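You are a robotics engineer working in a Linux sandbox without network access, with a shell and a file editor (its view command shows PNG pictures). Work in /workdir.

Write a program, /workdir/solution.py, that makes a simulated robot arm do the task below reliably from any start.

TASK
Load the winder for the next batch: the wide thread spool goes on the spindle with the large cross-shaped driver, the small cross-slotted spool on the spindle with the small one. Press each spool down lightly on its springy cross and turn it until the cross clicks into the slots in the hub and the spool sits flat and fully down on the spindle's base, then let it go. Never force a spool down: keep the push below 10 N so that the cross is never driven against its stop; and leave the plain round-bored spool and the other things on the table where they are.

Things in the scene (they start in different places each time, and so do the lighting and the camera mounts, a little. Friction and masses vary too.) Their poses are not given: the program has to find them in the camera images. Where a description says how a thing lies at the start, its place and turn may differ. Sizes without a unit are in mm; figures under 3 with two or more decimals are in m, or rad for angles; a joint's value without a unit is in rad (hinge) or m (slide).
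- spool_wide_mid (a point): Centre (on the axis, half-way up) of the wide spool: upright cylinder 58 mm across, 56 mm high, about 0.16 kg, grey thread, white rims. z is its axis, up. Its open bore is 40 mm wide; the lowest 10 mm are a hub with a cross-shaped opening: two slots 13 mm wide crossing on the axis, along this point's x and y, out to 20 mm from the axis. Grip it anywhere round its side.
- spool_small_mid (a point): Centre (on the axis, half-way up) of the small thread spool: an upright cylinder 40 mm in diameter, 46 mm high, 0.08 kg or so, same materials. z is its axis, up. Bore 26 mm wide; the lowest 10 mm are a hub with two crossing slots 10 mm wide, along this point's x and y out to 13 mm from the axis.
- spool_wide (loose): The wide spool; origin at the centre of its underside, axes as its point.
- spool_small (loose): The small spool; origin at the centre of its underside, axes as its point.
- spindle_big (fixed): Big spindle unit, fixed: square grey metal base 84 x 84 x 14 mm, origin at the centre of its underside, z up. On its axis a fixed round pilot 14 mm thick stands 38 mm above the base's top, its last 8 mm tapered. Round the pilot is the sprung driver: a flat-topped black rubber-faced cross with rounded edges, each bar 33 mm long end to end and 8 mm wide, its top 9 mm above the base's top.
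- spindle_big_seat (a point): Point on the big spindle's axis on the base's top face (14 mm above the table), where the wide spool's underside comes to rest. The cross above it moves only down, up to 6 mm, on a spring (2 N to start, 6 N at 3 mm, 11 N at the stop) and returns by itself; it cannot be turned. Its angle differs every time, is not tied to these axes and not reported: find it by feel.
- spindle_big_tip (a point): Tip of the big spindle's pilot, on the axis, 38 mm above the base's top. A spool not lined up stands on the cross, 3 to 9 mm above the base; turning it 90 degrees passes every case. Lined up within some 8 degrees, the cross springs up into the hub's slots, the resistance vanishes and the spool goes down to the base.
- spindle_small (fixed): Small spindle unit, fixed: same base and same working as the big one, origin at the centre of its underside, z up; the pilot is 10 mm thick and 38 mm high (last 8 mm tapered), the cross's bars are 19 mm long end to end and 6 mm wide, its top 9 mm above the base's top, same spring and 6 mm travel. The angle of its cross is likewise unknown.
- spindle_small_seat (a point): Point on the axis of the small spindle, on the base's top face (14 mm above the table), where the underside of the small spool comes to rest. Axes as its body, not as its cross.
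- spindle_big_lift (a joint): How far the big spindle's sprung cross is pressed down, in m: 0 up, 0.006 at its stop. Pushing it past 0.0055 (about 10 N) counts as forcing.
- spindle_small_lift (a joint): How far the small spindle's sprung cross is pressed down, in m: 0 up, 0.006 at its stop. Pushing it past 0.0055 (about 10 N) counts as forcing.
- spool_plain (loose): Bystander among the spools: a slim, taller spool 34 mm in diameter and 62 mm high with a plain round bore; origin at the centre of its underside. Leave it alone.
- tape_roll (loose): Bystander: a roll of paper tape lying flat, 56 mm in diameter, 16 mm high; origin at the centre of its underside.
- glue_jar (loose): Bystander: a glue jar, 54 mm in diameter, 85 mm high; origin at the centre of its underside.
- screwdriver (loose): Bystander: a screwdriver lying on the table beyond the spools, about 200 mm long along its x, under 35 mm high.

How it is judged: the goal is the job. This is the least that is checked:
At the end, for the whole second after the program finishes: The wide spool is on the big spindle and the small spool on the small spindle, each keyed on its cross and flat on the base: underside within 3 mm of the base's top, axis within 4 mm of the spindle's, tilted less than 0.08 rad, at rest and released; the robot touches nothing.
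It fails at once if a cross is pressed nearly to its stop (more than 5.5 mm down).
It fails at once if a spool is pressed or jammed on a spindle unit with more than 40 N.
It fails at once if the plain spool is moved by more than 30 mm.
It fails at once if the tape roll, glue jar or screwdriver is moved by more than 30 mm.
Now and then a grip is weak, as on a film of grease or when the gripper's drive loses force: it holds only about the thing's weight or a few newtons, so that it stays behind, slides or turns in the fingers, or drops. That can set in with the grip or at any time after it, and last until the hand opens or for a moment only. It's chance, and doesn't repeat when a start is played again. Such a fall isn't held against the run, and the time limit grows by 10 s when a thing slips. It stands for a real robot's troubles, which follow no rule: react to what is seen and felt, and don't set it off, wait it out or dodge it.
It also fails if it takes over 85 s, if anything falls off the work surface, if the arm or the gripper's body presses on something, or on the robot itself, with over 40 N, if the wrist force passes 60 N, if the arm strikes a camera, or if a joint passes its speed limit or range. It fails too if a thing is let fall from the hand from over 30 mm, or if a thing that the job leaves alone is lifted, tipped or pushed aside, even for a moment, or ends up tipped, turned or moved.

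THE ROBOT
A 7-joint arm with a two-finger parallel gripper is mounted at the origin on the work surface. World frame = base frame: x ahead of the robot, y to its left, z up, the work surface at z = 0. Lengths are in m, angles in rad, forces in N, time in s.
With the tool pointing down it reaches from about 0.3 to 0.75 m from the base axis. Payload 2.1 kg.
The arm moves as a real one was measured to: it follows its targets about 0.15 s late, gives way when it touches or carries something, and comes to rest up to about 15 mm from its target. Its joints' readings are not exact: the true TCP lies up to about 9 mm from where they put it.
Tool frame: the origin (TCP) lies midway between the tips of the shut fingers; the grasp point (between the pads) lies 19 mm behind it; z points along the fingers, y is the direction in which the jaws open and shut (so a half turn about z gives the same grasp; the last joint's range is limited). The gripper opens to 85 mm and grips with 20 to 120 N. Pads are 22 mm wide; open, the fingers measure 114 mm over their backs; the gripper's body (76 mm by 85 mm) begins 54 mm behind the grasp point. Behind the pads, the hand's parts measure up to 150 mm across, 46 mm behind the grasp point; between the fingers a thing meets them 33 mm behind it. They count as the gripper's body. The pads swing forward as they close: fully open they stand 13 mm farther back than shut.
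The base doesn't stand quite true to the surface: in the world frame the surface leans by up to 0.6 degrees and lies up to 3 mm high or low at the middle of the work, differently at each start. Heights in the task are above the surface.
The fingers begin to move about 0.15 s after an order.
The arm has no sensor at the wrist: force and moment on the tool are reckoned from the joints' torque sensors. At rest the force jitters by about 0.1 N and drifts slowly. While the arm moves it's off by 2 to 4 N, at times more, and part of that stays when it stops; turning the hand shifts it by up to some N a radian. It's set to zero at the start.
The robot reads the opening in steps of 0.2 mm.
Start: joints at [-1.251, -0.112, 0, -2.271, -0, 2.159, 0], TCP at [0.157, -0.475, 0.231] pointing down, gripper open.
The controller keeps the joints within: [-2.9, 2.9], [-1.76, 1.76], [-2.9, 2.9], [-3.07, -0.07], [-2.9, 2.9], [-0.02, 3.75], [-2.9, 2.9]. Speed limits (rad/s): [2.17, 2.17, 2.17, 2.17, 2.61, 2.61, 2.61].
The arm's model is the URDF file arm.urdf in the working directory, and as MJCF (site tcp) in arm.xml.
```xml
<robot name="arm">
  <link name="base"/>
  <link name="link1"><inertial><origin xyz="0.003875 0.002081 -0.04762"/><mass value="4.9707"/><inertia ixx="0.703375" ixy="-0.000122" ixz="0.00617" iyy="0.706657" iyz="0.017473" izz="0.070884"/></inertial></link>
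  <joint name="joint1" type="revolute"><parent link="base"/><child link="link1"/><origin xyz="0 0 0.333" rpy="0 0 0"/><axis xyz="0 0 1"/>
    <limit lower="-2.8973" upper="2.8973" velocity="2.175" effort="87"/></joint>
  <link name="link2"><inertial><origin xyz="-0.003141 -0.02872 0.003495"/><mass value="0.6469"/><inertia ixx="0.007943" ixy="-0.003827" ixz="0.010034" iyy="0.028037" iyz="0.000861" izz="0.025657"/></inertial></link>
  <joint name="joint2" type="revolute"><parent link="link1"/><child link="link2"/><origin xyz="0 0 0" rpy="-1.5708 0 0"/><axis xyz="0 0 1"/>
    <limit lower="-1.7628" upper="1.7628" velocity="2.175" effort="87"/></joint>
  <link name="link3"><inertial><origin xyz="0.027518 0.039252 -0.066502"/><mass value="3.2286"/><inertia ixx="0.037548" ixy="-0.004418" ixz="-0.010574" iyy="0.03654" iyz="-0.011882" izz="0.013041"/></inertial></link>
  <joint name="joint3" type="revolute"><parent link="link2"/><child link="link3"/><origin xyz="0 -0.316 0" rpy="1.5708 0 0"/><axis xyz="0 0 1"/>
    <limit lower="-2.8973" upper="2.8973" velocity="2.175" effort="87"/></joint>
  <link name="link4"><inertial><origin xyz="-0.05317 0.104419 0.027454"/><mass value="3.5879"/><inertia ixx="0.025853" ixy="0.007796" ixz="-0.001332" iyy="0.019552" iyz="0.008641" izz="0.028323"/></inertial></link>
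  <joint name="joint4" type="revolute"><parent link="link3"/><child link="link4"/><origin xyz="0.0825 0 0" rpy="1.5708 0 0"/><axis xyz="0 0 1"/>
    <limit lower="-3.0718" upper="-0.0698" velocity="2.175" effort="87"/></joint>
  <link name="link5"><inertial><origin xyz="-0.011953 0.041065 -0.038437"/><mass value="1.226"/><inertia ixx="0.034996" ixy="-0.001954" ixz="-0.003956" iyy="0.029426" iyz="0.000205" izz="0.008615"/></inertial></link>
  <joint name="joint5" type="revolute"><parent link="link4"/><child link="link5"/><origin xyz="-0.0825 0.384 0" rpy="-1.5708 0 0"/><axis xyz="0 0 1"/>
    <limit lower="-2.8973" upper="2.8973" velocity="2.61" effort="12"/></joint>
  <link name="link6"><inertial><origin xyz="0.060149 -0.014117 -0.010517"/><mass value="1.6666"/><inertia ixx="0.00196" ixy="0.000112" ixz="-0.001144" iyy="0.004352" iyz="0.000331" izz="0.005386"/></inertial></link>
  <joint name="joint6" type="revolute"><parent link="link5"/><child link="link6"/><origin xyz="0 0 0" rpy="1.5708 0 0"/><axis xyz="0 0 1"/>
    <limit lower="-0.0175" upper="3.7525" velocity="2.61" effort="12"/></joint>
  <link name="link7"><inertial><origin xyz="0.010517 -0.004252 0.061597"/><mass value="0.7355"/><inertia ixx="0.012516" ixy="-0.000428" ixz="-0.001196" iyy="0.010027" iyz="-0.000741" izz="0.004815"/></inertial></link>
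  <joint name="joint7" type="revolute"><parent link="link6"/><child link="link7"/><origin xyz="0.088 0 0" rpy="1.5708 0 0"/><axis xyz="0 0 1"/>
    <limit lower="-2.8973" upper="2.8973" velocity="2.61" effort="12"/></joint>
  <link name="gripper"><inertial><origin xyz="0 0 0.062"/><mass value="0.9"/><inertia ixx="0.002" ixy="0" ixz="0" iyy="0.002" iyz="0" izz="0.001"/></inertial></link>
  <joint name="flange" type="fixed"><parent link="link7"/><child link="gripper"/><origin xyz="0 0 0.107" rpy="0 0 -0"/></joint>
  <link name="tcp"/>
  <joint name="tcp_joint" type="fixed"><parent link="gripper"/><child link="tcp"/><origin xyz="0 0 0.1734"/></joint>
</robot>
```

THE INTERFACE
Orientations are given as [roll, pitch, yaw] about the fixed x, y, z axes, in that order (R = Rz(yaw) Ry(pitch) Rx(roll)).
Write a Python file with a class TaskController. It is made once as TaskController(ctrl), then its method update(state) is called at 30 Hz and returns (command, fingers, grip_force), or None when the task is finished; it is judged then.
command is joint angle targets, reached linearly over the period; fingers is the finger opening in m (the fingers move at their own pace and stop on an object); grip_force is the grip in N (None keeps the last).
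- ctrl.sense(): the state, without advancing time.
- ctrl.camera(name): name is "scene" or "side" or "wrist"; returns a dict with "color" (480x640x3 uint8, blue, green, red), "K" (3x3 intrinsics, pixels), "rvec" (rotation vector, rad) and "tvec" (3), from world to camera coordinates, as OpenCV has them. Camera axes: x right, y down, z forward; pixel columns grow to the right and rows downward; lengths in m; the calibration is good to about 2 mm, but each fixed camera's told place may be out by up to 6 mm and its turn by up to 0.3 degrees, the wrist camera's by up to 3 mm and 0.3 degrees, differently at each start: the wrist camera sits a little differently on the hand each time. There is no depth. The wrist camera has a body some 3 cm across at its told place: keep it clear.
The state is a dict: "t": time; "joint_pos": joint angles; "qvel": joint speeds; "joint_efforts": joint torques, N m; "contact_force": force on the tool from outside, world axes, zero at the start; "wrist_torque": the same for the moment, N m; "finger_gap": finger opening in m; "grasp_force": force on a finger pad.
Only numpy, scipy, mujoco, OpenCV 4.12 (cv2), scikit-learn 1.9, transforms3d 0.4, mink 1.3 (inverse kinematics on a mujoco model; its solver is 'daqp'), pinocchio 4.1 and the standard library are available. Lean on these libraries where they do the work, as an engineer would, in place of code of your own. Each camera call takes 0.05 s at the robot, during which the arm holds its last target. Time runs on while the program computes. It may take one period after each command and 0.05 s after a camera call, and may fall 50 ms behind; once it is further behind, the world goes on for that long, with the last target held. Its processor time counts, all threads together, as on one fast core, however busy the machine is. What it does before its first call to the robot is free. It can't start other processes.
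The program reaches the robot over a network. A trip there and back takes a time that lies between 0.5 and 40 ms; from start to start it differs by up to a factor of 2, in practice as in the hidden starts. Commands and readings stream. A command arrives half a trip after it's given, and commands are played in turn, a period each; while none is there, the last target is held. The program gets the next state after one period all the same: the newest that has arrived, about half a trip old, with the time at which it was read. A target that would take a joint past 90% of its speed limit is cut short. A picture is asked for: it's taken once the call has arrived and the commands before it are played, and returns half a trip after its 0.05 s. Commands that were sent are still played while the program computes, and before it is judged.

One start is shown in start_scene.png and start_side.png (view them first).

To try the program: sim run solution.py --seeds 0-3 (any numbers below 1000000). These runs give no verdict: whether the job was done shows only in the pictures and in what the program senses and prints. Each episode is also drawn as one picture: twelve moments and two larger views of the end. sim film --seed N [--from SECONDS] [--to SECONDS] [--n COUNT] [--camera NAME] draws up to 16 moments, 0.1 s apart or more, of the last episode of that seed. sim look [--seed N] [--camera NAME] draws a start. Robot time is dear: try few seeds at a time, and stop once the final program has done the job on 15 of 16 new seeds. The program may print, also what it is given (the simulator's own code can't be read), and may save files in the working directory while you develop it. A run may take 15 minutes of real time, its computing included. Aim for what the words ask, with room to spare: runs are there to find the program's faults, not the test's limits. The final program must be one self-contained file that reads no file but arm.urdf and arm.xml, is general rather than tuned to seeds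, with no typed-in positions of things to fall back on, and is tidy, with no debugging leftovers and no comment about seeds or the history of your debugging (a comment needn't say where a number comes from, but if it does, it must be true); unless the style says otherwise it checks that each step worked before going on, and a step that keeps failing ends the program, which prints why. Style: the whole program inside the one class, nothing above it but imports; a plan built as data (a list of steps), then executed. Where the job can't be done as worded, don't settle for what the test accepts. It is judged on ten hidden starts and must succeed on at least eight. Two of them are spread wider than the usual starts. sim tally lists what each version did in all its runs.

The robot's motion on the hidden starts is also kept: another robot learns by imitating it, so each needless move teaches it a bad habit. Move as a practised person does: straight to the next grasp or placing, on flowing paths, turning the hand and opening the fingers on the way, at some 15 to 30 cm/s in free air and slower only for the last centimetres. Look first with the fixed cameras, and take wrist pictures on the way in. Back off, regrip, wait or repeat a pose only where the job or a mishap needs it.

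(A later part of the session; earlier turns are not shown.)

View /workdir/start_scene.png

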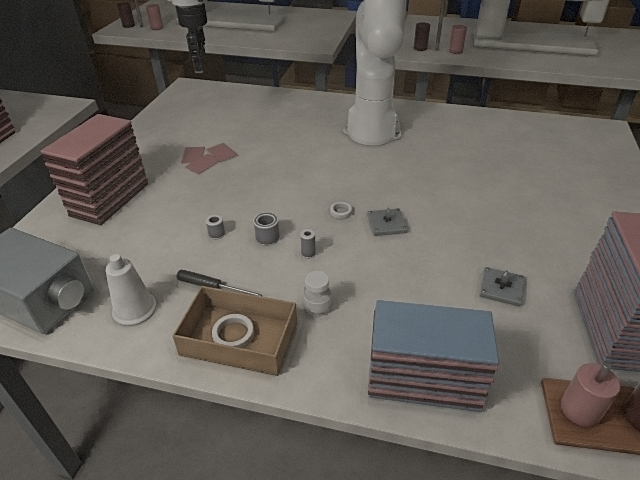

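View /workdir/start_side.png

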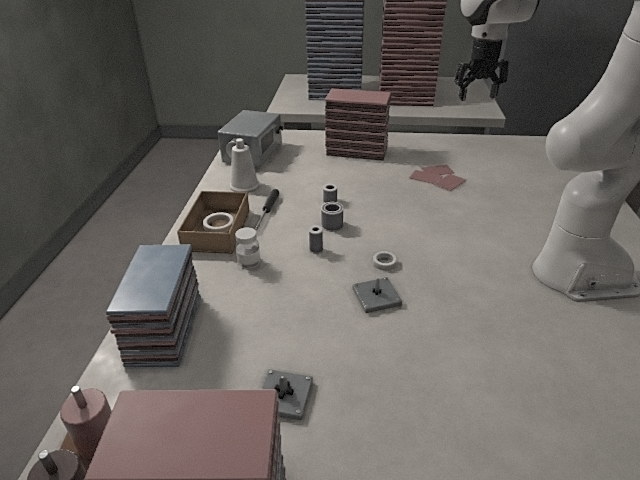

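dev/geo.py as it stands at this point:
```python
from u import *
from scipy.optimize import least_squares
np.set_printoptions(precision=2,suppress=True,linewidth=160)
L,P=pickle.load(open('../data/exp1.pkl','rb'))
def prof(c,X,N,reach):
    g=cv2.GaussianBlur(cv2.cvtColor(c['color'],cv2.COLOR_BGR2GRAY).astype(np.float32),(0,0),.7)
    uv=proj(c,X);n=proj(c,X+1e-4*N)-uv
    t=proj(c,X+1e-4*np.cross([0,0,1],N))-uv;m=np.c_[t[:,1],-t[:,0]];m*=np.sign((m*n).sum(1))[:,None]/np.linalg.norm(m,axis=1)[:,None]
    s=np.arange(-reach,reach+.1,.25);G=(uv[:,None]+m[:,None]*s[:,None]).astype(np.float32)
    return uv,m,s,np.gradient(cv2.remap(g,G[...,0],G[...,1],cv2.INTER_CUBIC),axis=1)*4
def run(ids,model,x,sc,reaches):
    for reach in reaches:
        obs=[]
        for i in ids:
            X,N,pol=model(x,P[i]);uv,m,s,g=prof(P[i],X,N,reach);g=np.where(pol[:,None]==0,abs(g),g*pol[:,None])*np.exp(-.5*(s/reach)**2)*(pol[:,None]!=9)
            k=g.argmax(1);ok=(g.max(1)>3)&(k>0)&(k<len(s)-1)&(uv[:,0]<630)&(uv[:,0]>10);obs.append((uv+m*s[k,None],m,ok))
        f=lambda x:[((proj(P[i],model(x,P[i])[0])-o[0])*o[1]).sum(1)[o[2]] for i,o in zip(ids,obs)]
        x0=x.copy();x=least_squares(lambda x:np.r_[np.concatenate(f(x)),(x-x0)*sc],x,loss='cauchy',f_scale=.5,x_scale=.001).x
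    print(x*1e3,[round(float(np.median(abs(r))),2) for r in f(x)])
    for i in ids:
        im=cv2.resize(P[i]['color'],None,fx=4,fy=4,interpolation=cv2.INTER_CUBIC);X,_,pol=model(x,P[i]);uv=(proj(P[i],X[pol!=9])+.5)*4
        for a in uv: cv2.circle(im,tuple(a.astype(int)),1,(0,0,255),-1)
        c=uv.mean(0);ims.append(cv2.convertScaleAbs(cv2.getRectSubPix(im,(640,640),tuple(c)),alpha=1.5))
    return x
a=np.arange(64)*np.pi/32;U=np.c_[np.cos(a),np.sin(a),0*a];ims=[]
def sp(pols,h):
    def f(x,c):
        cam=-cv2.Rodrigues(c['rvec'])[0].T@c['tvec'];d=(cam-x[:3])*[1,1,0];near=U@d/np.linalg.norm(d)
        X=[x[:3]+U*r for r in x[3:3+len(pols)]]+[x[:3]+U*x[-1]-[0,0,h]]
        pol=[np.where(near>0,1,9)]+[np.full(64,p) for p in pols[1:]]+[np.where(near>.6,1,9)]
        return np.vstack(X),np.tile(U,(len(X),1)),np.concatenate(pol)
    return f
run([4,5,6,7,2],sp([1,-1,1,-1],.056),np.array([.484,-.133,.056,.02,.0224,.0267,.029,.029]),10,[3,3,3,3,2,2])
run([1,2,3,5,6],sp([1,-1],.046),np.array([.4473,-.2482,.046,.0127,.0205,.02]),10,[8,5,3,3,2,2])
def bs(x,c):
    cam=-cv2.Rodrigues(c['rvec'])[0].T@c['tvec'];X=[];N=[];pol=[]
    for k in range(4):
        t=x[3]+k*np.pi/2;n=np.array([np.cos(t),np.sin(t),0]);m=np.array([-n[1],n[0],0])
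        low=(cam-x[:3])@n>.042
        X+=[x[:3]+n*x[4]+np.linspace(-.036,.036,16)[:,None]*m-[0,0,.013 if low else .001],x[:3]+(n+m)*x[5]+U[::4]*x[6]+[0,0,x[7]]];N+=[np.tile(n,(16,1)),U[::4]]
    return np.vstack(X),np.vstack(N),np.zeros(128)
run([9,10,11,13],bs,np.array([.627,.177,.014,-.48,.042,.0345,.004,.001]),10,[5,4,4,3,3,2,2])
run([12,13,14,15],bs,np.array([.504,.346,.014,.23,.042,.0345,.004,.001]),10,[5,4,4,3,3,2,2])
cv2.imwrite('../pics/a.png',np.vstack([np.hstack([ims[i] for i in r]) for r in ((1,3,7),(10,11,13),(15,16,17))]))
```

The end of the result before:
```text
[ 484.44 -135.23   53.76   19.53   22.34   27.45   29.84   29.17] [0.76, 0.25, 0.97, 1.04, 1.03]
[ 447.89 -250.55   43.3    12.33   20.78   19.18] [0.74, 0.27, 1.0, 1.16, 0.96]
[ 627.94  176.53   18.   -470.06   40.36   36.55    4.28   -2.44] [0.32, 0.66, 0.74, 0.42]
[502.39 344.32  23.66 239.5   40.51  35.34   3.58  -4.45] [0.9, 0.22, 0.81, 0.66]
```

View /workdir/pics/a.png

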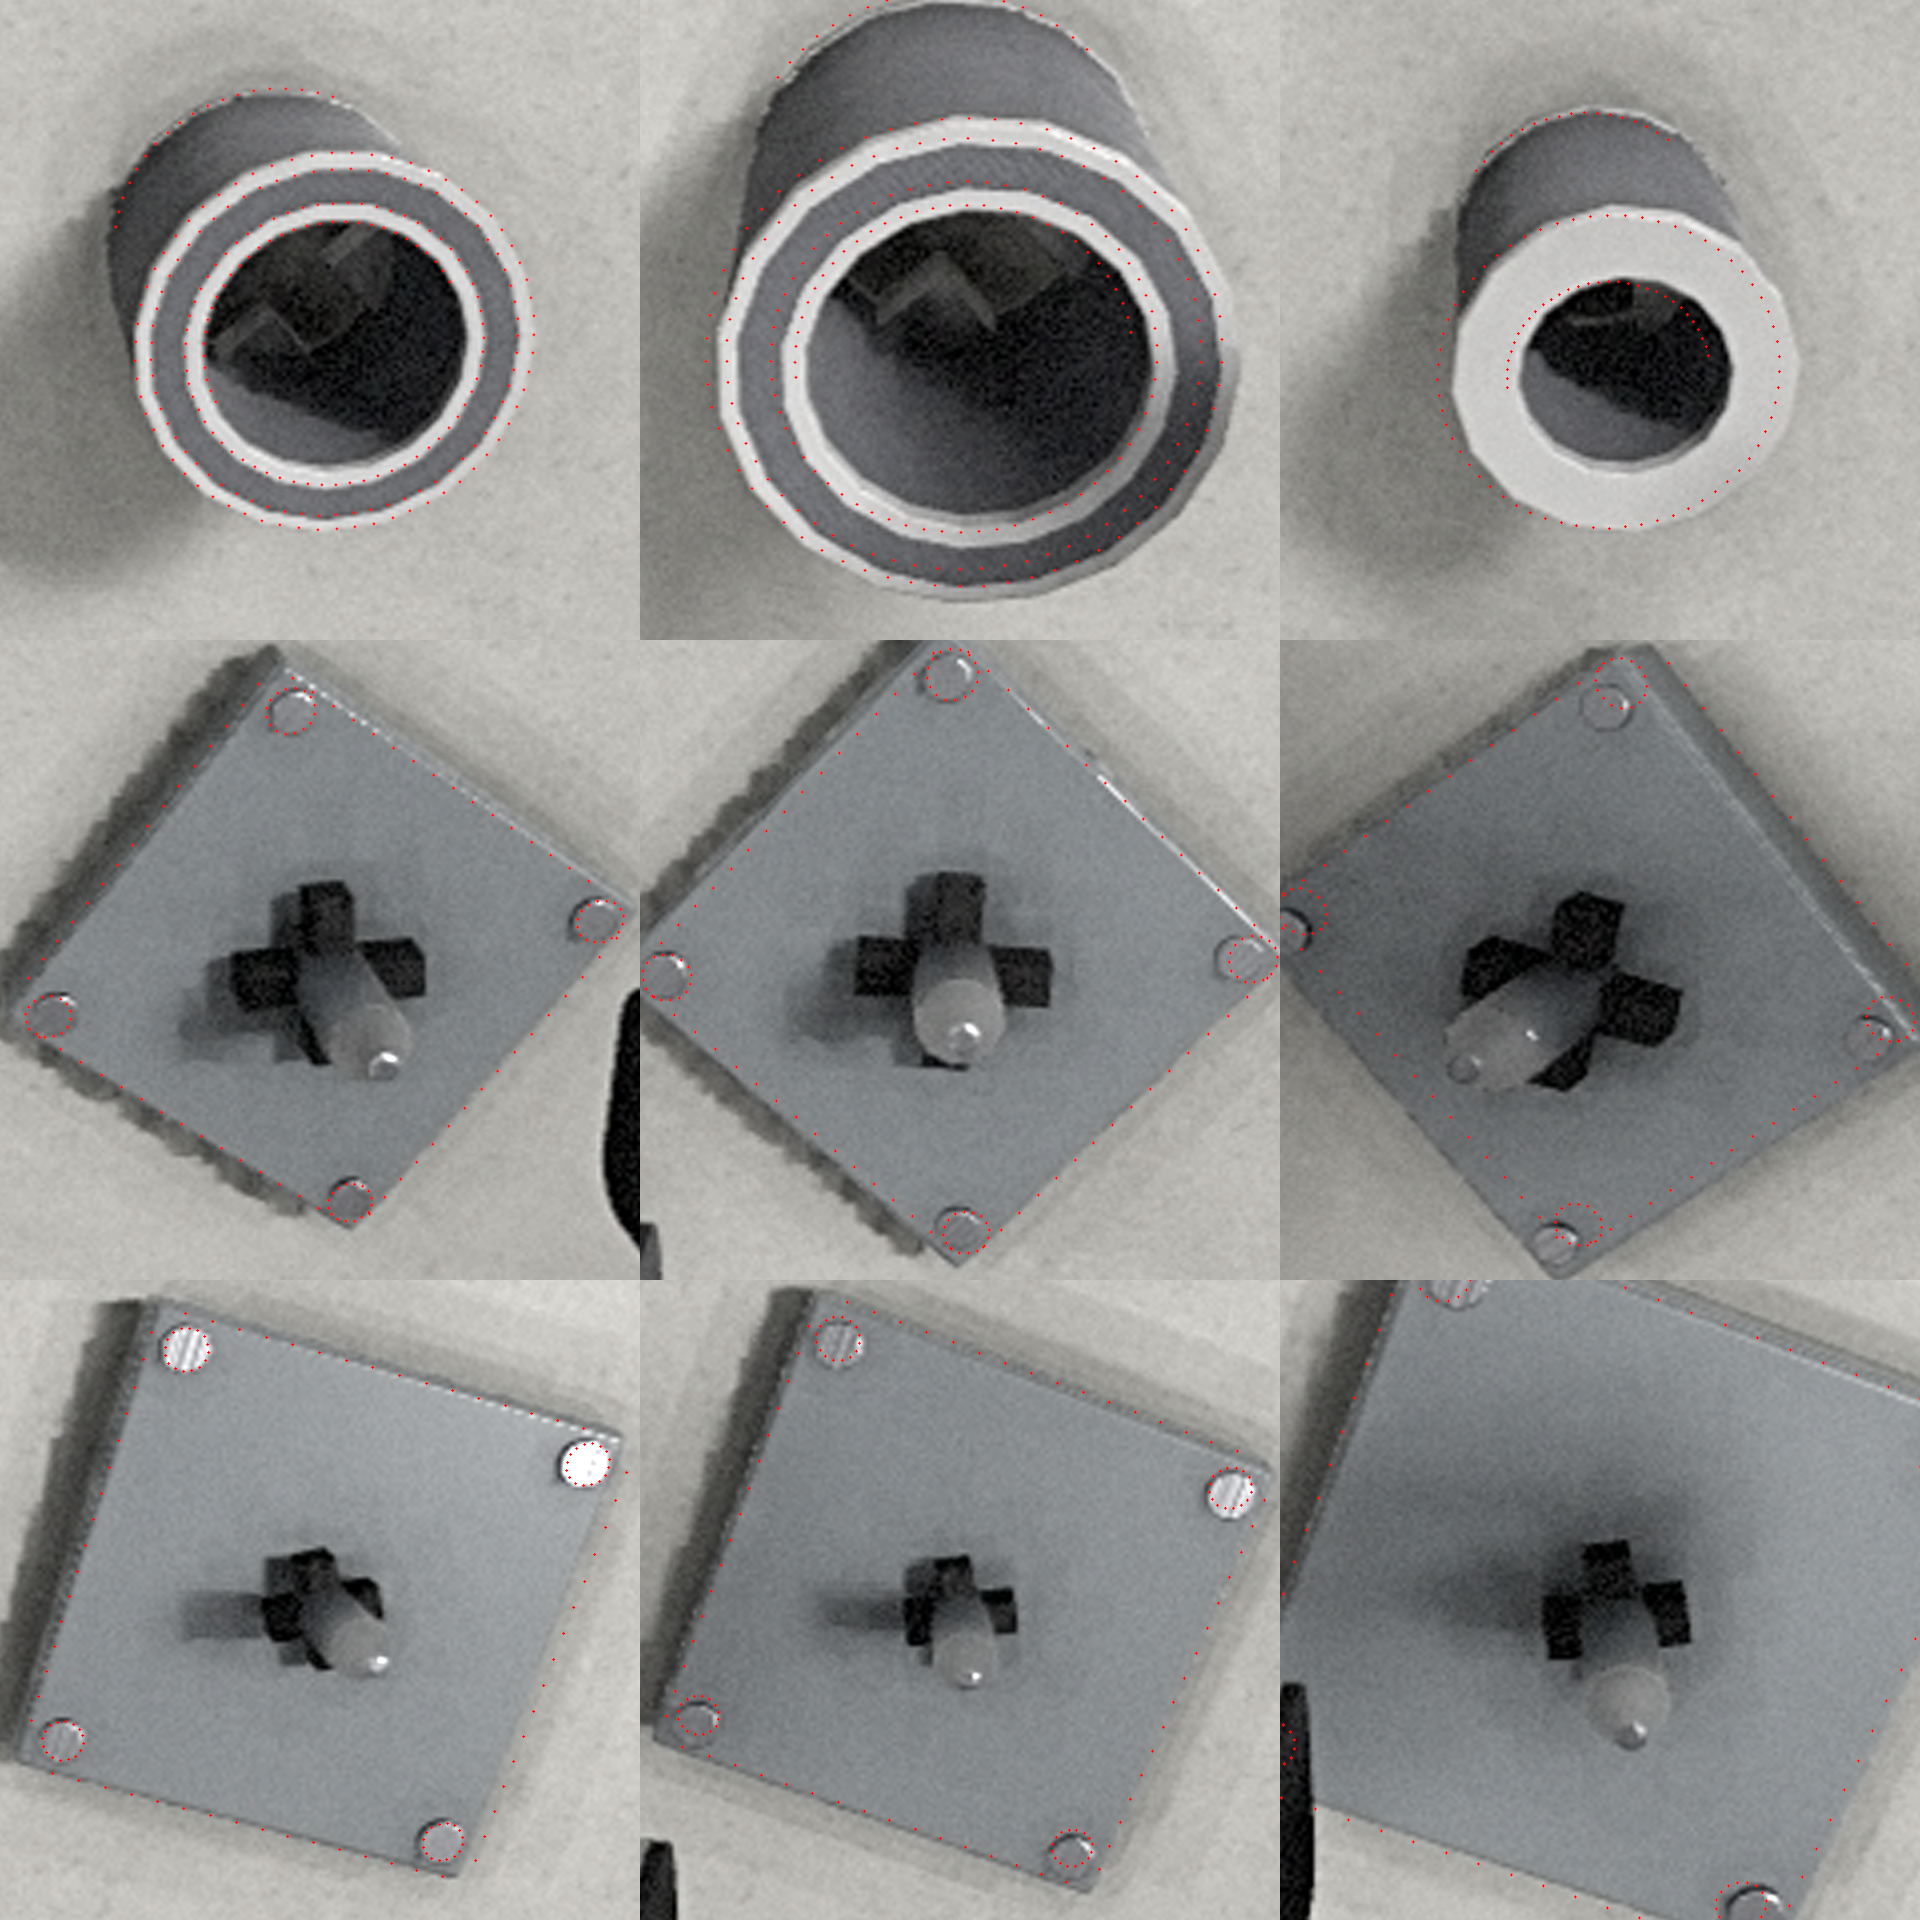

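```bash
cd /workdir/dev; python - <<'E'
src=open('geo.py').read()
src=src[:src.index('run([4,5')]+src[src.index('def bs'):src.index('run([9,10')]
src=src.replace("print(x*1e3,","print(ids,x*1e3,")
exec(src)
B=1e5
for i in range(16):
    c=P[i];R=cv2.Rodrigues(c['rvec'])[0];cam=-R.T@c['tvec'];o=[]
    for k in('pre','post'):
        p,Rt=fk(c[k]['joint_pos']);o.append(1e3*Rt.T@(cam-p))
    print(i,*o)
for i in (2,4,5,6,7): run([i],sp([1,-1,1,-1],.056),np.array([.4845,-.134,.054,.0195,.0223,.0273,.0298,.0293]),np.array([10,10,10,10,10,10,B,10]),[4,4,3,3,2,2])
for i in (1,2,3,4,5,6,7): run([i],sp([1,-1],.046),np.array([.4479,-.2495,.044,.0124,.0208,.02]),np.array([10,10,10,10,B,10]),[6,6,4,3,2,2])
for i in (9,10,11,13): run([i],bs,np.array([.628+(i==13)*.003,.177,.014,-.47,.0417,.036,.004,.0005]),np.array([10,10,10,10,10,B,10,B]),[6,5,4,3,3,2,2])
for i in (12,13,14,15): run([i],bs,np.array([.505,.345,.014,.24,.0417,.036,.004,.0005]),np.array([10,10,10,10,10,B,10,B]),[6,5,4,3,3,2,2])
cv2.imwrite('../pics/a.png',np.vstack([np.hstack([ims[i] for i in r]) for r in ((0,4,11),(13,14,15),(17,18,19))]))
E
```

View /workdir/pics/a.png

```text
0 [ -71.51   14.06 -141.4 ] [ -70.91   33.77 -145.22]
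1 [ -70.65   15.38 -141.31] [ -73.49   30.28 -145.92]
2 [ -71.23   19.02 -142.43] [ -71.23   19.02 -142.43]
3 [ -71.23   19.02 -142.43] [ -71.23   19.02 -142.43]
4 [ -71.35   15.76 -142.25] [ -71.     29.37 -142.94]
5 [ -71.37   17.18 -142.45] [ -70.93   24.2  -142.31]
6 [ -71.23   19.02 -142.43] [ -71.23   19.02 -142.43]
7 [ -71.23   19.02 -142.43] [ -71.23   19.02 -142.43]
8 [ -68.89   14.39 -142.33] [ -78.86   32.67 -142.75]
9 [ -68.87   16.07 -142.53] [ -78.75   28.48 -142.08]
10 [ -71.23   19.02 -142.43] [ -71.23   19.02 -142.43]
11 [ -71.23   19.02 -142.43] [ -71.23   19.02 -142.43]
12 [ -72.23   14.46 -142.61] [ -68.41   32.99 -141.79]
13 [ -71.8    16.75 -142.5 ] [ -69.85   26.66 -142.41]
14 [ -71.23   19.02 -142.43] [ -71.23   19.02 -142.43]
15 [ -71.23   19.02 -142.43] [ -71.23   19.02 -142.43]
[2] [ 483.64 -134.14   51.73   19.72   22.34   27.53   29.8    29.09] [0.23]
[4] [ 483.82 -134.71   53.31   19.63   22.37   27.5    29.8    29.47] [0.25]
[5] [ 484.47 -135.33   54.2    19.67   22.4    27.53   29.8    28.75] [0.25]
[6] [ 484.97 -135.72   55.36   19.75   22.38   27.52   29.8    28.47] [0.25]
[7] [ 484.46 -133.67   57.19   19.71   22.36   27.5    29.8    28.17] [0.25]
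[1] [ 447.02 -250.05   42.96   12.23   20.8    18.61] [0.25]
[2] [ 447.73 -250.48   44.3    12.4    20.8    18.81] [0.22]
[3] [ 447.27 -248.21   46.17   12.32   20.8    18.62] [0.27]
[4] [ 448.23 -250.56   45.65   12.43   20.8    18.62] [0.25]
[5] [ 448.75 -250.65   47.     12.28   20.8    18.33] [0.26]
[6] [ 449.34 -250.11   48.75   12.29   20.8    17.96] [0.26]
[7] [ 449.85 -249.74   47.65   12.63   20.8    18.58] [0.31]
[9] [ 628.38  176.58   16.51 -481.11   40.67   36.      4.56    0.5 ] [0.46]
[10] [ 627.35  174.57   21.44 -474.03   40.47   36.      4.72    0.5 ] [0.3]
[11] [ 626.37  176.33   20.08 -471.77   40.54   36.      4.55    0.5 ] [0.37]
[13] [ 630.43  176.16   19.58 -474.72   43.11   36.      3.7     0.5 ] [0.32]
[12] [501.46 346.21  11.15 241.51  41.6   36.     3.76   0.5 ] [0.24]
[13] [503.05 346.29  13.45 241.74  41.26  36.     3.76   0.5 ] [0.33]
[14] [504.46 345.84  15.42 240.58  42.71  36.     3.73   0.5 ] [0.27]
[15] [502.63 346.07  21.17 250.99  40.58  36.     4.05   0.5 ] [0.45]
```

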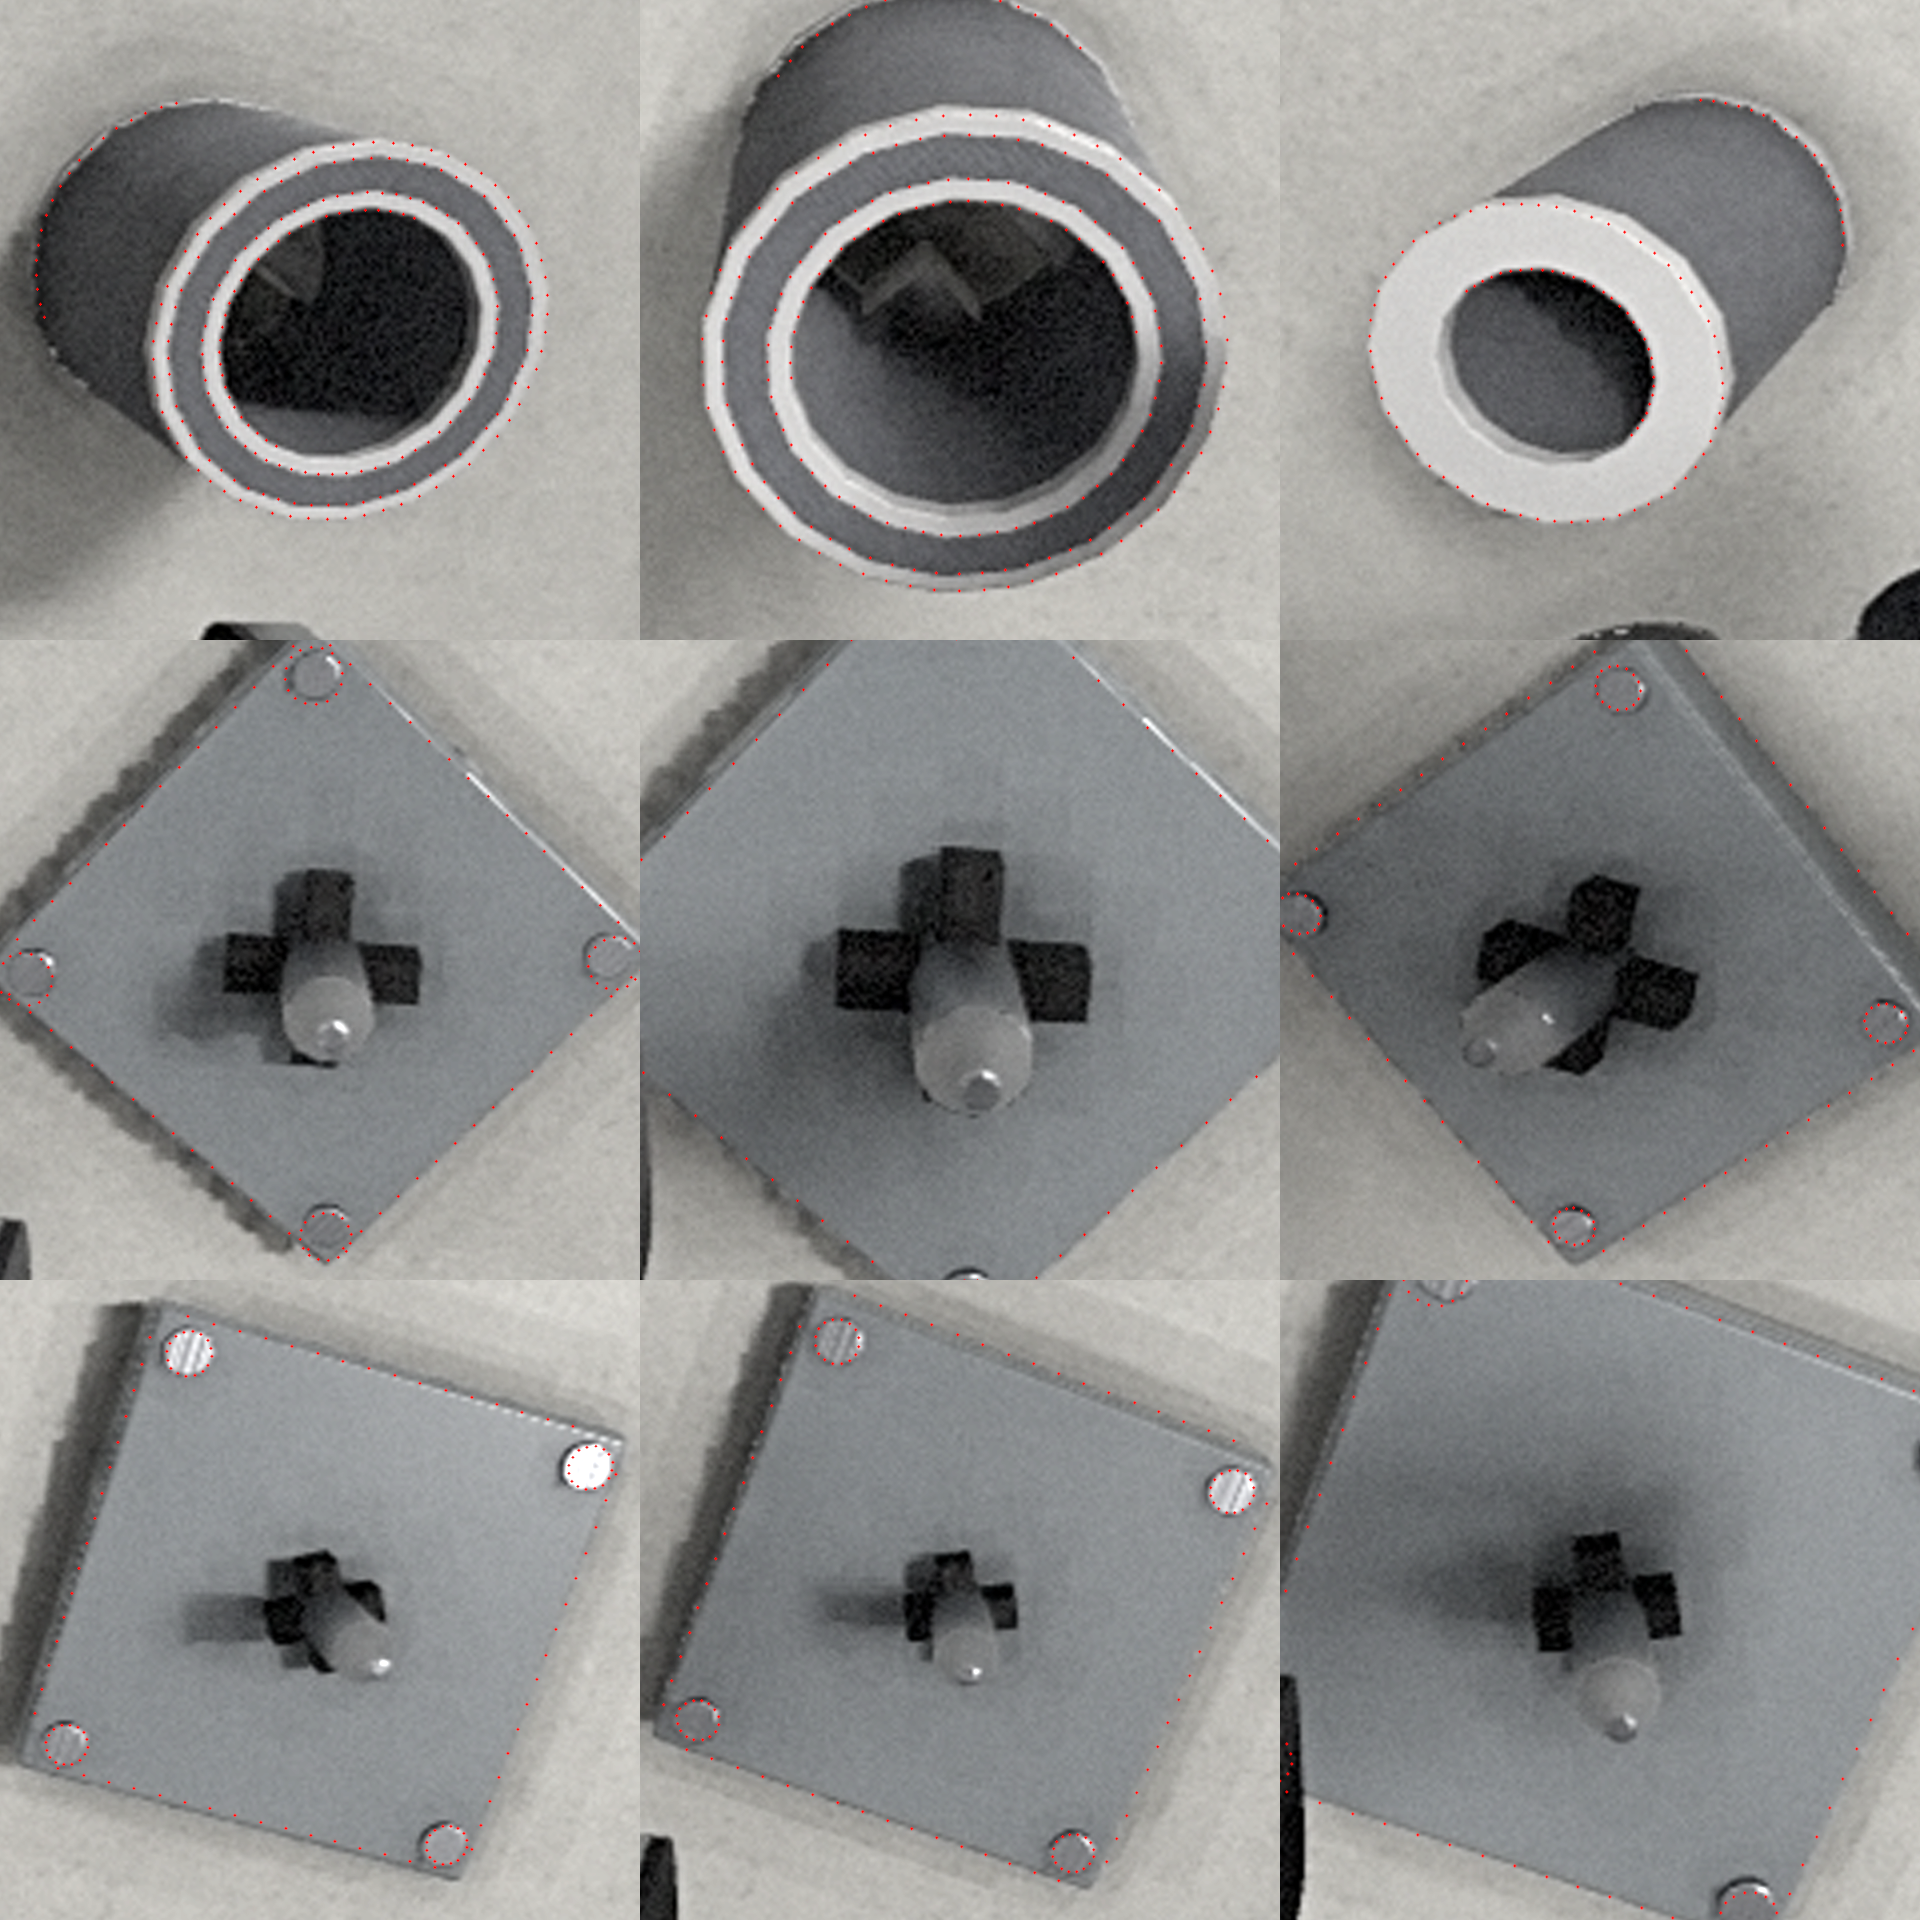

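```bash
cd /workdir/dev; python - <<'E'
src=open('geo.py').read()
src=src[:src.index('run([4,5')]
exec(src)
from scipy.spatial.transform import Rotation as Rot
out=[]
for i,(u,v) in ((10,(330,250)),(11,(335,295)),(15,(335,290))):
    im=P[i]['color'].astype(np.float32);g=cv2.GaussianBlur(im,(0,0),.8);ch=np.log(g[...,0]+5)-np.log(g[...,2]+5)
    out.append(np.vstack([cv2.resize(np.clip(x,0,255).astype(np.uint8)[v-115:v+115,u-115:u+115],None,fx=2.8,fy=2.8) for x in (128+ch*1000,(im.mean(2)-40)*2.8)]))
cv2.imwrite('../pics/a.png',np.hstack(out))
# bundle on clean ring edges
obs=[]
W={2:(483.64,-134.14,51.73),4:(483.82,-134.71,53.31),5:(484.47,-135.33,54.2),6:(484.97,-135.72,55.36),7:(484.46,-133.67,57.19)}
S={1:(447.02,-250.05,42.96),2:(447.73,-250.48,44.3),3:(447.27,-248.21,46.17),4:(448.23,-250.56,45.65),5:(448.75,-250.65,47),6:(449.34,-250.11,48.75),7:(449.85,-249.74,47.65)}
for o,(DD,rs) in enumerate(((W,[(0,.0197,1,1),(1,.0224,-1,0),(2,.0275,1,0)]),(S,[(3,.0123,1,1),(4,.0208,-1,-1)]))):
  for i,x in DD.items():
    x=np.array(x)/1e3;cam=-cv2.Rodrigues(P[i]['rvec'])[0].T@P[i]['tvec']
    for ri,r,pol,side in rs:
        uv,m,s,g=prof(P[i],x+U*r,U,2);g*=pol;k=g.argmax(1);ok=(g.max(1)>3)&((((cam-x-U*r)*U).sum(1))*side>=0)
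        obs.append((o,i,ri,U[ok],(uv+m*s[k,None])[ok],m[ok]))
def f(x,pri):
    r=[]
    for o,i,ri,u,uv,m in obs:
        c=P[i];X=(x[3*o:3*o+3]+u*x[6+ri])@cv2.Rodrigues(c['rvec'])[0].T+c['tvec'];X=Rot.from_rotvec(x[11:14]).apply(X)+x[14:17];n=X[:,:2]/X[:,2:]
        n=n*(1+x[17]*(n**2).sum(1))[:,None]*(1+x[18]);r.append(((n*c['K'][0,0]+c['K'][:2,2]-uv)*m).sum(1))
    return np.r_[np.concatenate(r),x[11:]*pri]
for pri in ([1e2]*3+[3e2]*3+[1e6,1e6],[1e2]*3+[3e2]*3+[0,1e6],[1e2]*3+[3e2]*3+[0,10]):
    s=least_squares(f,np.r_[.484,-.135,.055,.448,-.25,.045,.0197,.0224,.0275,.0123,.0208,np.zeros(8)],args=(np.array(pri),),loss='soft_l1',x_scale=.001);print(s.x*1e3,np.median(abs(s.fun)))
E
```

View /workdir/pics/a.png

```text
[ 477.28 -139.69   58.53  439.83 -252.67   46.68   19.43   22.     27.06   12.38   20.25  -13.44  -15.53  -32.26    9.23    1.7     0.44    0.      0.  ] 0.21542087917389122
[ 477.27 -139.71   58.51  439.81 -252.68   46.65   19.43   22.     27.06   12.38   20.26  -13.43  -15.54  -32.29    9.26    1.71    0.43    0.22    0.  ] 0.2147037326585547
[ 475.88 -137.97   58.13  438.75 -250.62   46.4    19.37   21.93   26.97   12.33   20.18  -13.94  -16.28  -30.13    8.23    3.43    1.48    0.97    7.04] 0.21089691796719984
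```

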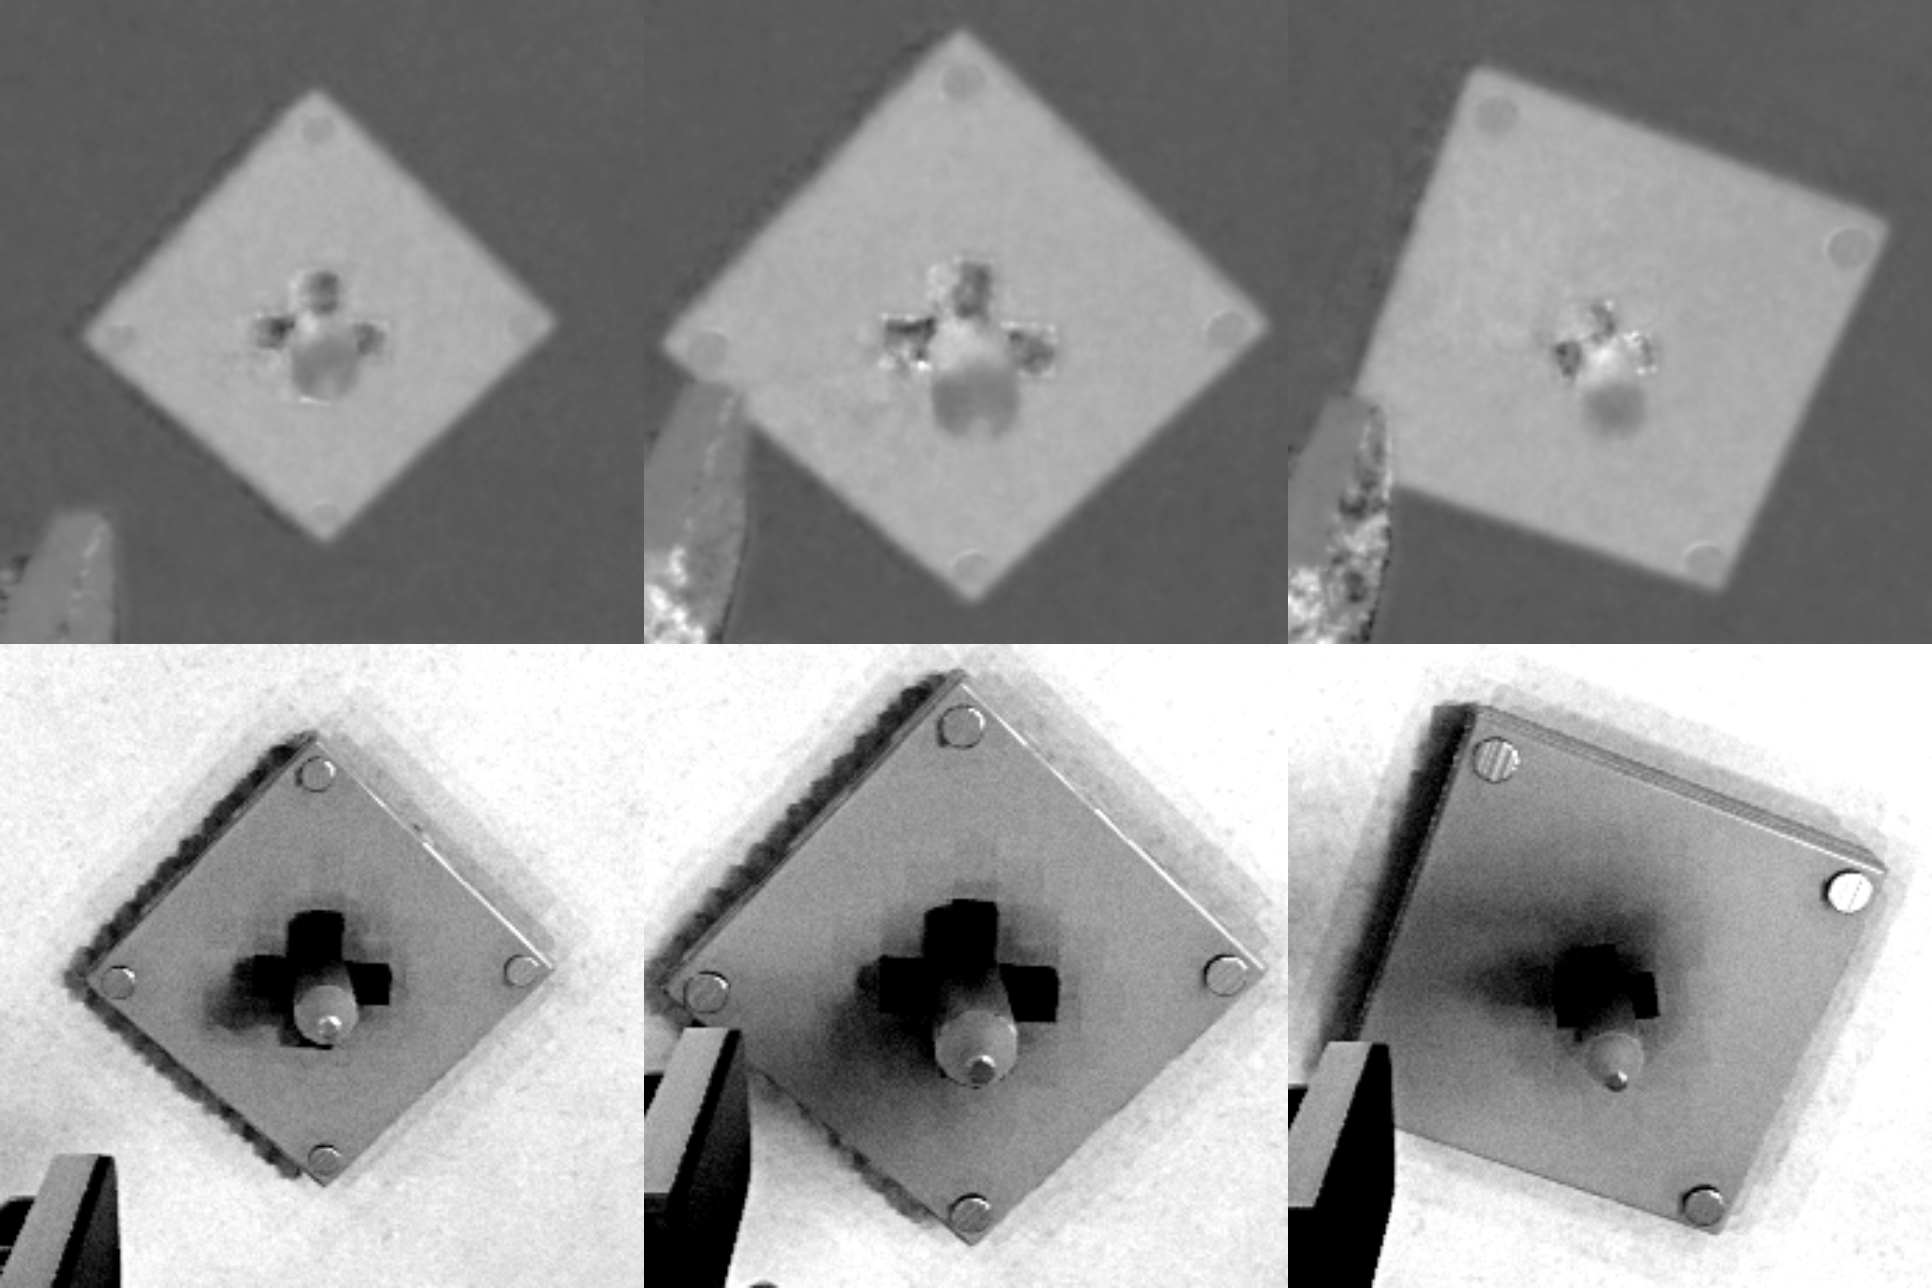

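```bash
cd /workdir/dev; cat > geo2.py <<'E'
src=open('geo.py').read()
src=src[:src.index('run([4,5')].replace("g=cv2.GaussianBlur(cv2.cvtColor(c['color'],cv2.COLOR_BGR2GRAY).astype(np.float32),(0,0),.7)","g=c['g']")
exec(src)
from scipy.spatial.transform import Rotation as Rot
obs=[]
W={2:(483.64,-134.14,51.73),4:(483.82,-134.71,53.31),5:(484.47,-135.33,54.2),6:(484.97,-135.72,55.36),7:(484.46,-133.67,57.19)}
S={1:(447.02,-250.05,42.96),2:(447.73,-250.48,44.3),3:(447.27,-248.21,46.17),4:(448.23,-250.56,45.65),5:(448.75,-250.65,47),6:(449.34,-250.11,48.75),7:(449.85,-249.74,47.65)}
for c in P: c['g']=cv2.GaussianBlur(cv2.cvtColor(c['color'],cv2.COLOR_BGR2GRAY).astype(np.float32),(0,0),.7)
for o,(DD,rs) in enumerate(((W,[(0,.0197,1,1,0),(1,.0224,-1,0,0),(2,.0275,1,0,0),(6,.0285,1,1,.056),(8,.03,-1,1,.001)]),(S,[(3,.0123,1,1,0),(4,.0208,-1,-1,0),(7,.0187,1,1,.046),(9,.021,-1,1,.001)]))):
  for i,x in DD.items():
    x=np.array(x)/1e3;cam=-cv2.Rodrigues(P[i]['rvec'])[0].T@P[i]['tvec']
    for ri,r,pol,side,h in rs:
        uv,m,s,g=prof(P[i],x+U*r-[0,0,h],U,2.5);g*=pol;k=g.argmax(1);d=((cam-x-U*r)*U).sum(1);ok=(g.max(1)>3)&(d*side>=0)
        if h: ok&=d>.6*d.max()
        obs.append((o,i,ri,U[ok],h-.002*(h>.01)+.001*(0<h<.01),(uv+m*s[k,None])[ok],m[ok]))
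def bs(x,c):
    cam=-cv2.Rodrigues(c['rvec'])[0].T@c['tvec'];X=[];N=[];H=[]
    for k in range(4):
        t=x[3]+k*np.pi/2;n=np.array([np.cos(t),np.sin(t),0]);m=np.array([-n[1],n[0],0])
        low=(cam-x[:3])@n>.042
        X+=[x[:3]+n*.042+np.linspace(-.036,.036,24)[:,None]*m-[0,0,.013 if low else .001]];N+=[np.tile(n,(24,1))];H+=[.013 if low else .001]*24
    bs.H=np.array(H);return np.vstack(X),np.vstack(N),-np.ones(96)
for o,ids,x0 in ((2,(9,10,11,12,13),[.628,.177,.014,-.47]),(3,(12,13,14,15),[.504,.345,.014,.24])):
  for i in ids:
    g=cv2.GaussianBlur(P[i]['color'].astype(np.float32),(0,0),.8);P[i]['g']=300*(np.log(g[...,0]+5)-np.log(g[...,2]+5))
    x=run([i],bs,np.array(x0),10,[8,6,4,3]);X,N,_=bs(x,P[i]);uv,m,s,g=prof(P[i],X,N,3);g=-g;k=g.argmax(1);ok=g.max(1)>4
    Rz=Rot.from_euler('z',x[3]);obs.append((o,i,5,Rz.inv().apply(X-x[:3])[ok],Rz.inv().apply(N)[ok],(uv+m*s[k,None])[ok],m[ok]))
c=P[2];R=cv2.Rodrigues(c['rvec'])[0];p,Rt=fk(c['pre']['joint_pos']);Rm=Rt.T@R.T;pm=Rt.T@(-R.T@c['tvec']-p)
for c in P:
    R=cv2.Rodrigues(c['rvec'])[0];a,b=c['pre']['joint_pos'],c['post']['joint_pos']
    def e(q): p,Rt=fk(q);return np.r_[p+Rt@pm+R.T@c['tvec'],Rot.from_matrix(Rt@Rm@R).as_rotvec(),1e-3*(q-a-.25*(b-a))]
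    c['q']=least_squares(e,a+.25*(b-a)).x
def f(x,pri,split=False):
    r=[];tilt=Rot.from_rotvec([x[24],x[25],0])
    for o,i,ri,u,h,uv,m in obs:
        c=P[i];p,Rt=fk(c['q']+x[26:33])
        X=u*x[12+ri]-[0,0,h] if o<2 else Rot.from_euler('z',x[20+o]).apply(u+h*x[17])
        X=((x[3*o:3*o+3]+tilt.apply(X)-p)@Rt-pm-x[33:36])@Rm;X=Rot.from_rotvec(x[36:39]).apply(X);n=X[:,:2]/X[:,2:]*(1+x[39])
        r.append(((n*c['K'][0,0]+c['K'][:2,2]-uv)*m).sum(1))
    if split: return [(o[0],o[1],round(float(np.median(abs(a))),2)) for o,a in zip(obs,r) if o[2] in(1,3,5)]
    return np.r_[np.concatenate(r),x[24:]*pri]
for pri in ([2e2]*2+[1e2]*7+[6e2]*3+[4e2]*3+[1e5],[2e2]*2+[1e2]*7+[6e2]*3+[4e2]*3+[10]):
    s=least_squares(f,np.r_[.484,-.135,.055,.448,-.25,.045,.628,.177,.014,.504,.345,.014,.0197,.0224,.0275,.0123,.0208,0,.029,.02,.03,.021,-.47,.24,np.zeros(16)],args=(np.array(pri),),loss='soft_l1',x_scale=.001,max_nfev=25);x=s.x*1e3
    print('pos',x[:12],'\nrad',x[12:22],'tilt',x[24:26],'\ndq',x[26:33],'mount',x[33:],np.median(abs(s.fun)));print(f(s.x,0,True))
E
python geo2.py
```

```text
[ 626.29  175.2    17.7  -470.74] [0.36]
[ 627.07  174.26   18.9  -472.52] [0.45]
[ 625.74  175.99   18.53 -474.08] [0.32]
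[ 628.4   175.22   20.54 -475.71] [0.34]
[ 628.94  177.09   22.08 -476.46] [0.27]
[501.72 342.96  15.75 241.31] [0.29]
[502.98 344.74  15.93 244.72] [0.28]
[504.31 344.81  17.63 239.13] [0.4]
[502.64 346.15  18.45 241.22] [0.27]
pos [ 478.39 -130.59   57.79  442.37 -243.66   47.51  617.97  177.26   19.02  494.62  344.33   19.53] 
rad [19.36 21.92 26.96 12.32 20.14 -0.56 28.51 19.31 29.16 20.42] tilt [-0.67  5.46] 
dq [  0.26   1.     1.28  -0.04  15.54 -12.42   3.41] mount [-0.57  1.34  0.15 -2.45 -4.65 -1.09 -0.  ] 0.27716193729461286
[(0, 2, 0.17), (0, 4, 0.2), (0, 5, 0.2), (0, 6, 0.17), (0, 7, 0.17), (1, 1, 0.15), (1, 2, 0.18), (1, 3, 0.17), (1, 4, 0.22), (1, 5, 0.23), (1, 6, 0.22), (1, 7, 0.22), (2, 9, 0.5), (2, 10, 0.51), (2, 11, 0.41), (2, 12, 0.55), (2, 13, 0.53), (3, 12, 0.31), (3, 13, 0.47), (3, 14, 0.65), (3, 15, 0.78)]
pos [ 478.54 -130.63   58.01  442.51 -243.74   47.74  618.15  177.32   19.35  494.76  344.44   19.83] 
rad [19.37 21.93 26.97 12.32 20.14 -0.55 28.52 19.31 29.17 20.42] tilt [-0.75  5.17] 
dq [  0.3    0.39   1.31  -0.51  15.62 -11.97   3.39] mount [-0.39  1.36  0.21 -2.65 -4.55 -1.09 -0.98] 0.2772235958024553
[(0, 2, 0.17), (0, 4, 0.19), (0, 5, 0.2), (0, 6, 0.18), (0, 7, 0.17), (1, 1, 0.16), (1, 2, 0.18), (1, 3, 0.17), (1, 4, 0.22), (1, 5, 0.24), (1, 6, 0.22), (1, 7, 0.22), (2, 9, 0.49), (2, 10, 0.51), (2, 11, 0.4), (2, 12, 0.56), (2, 13, 0.53), (3, 12, 0.32), (3, 13, 0.47), (3, 14, 0.65), (3, 15, 0.78)]
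```

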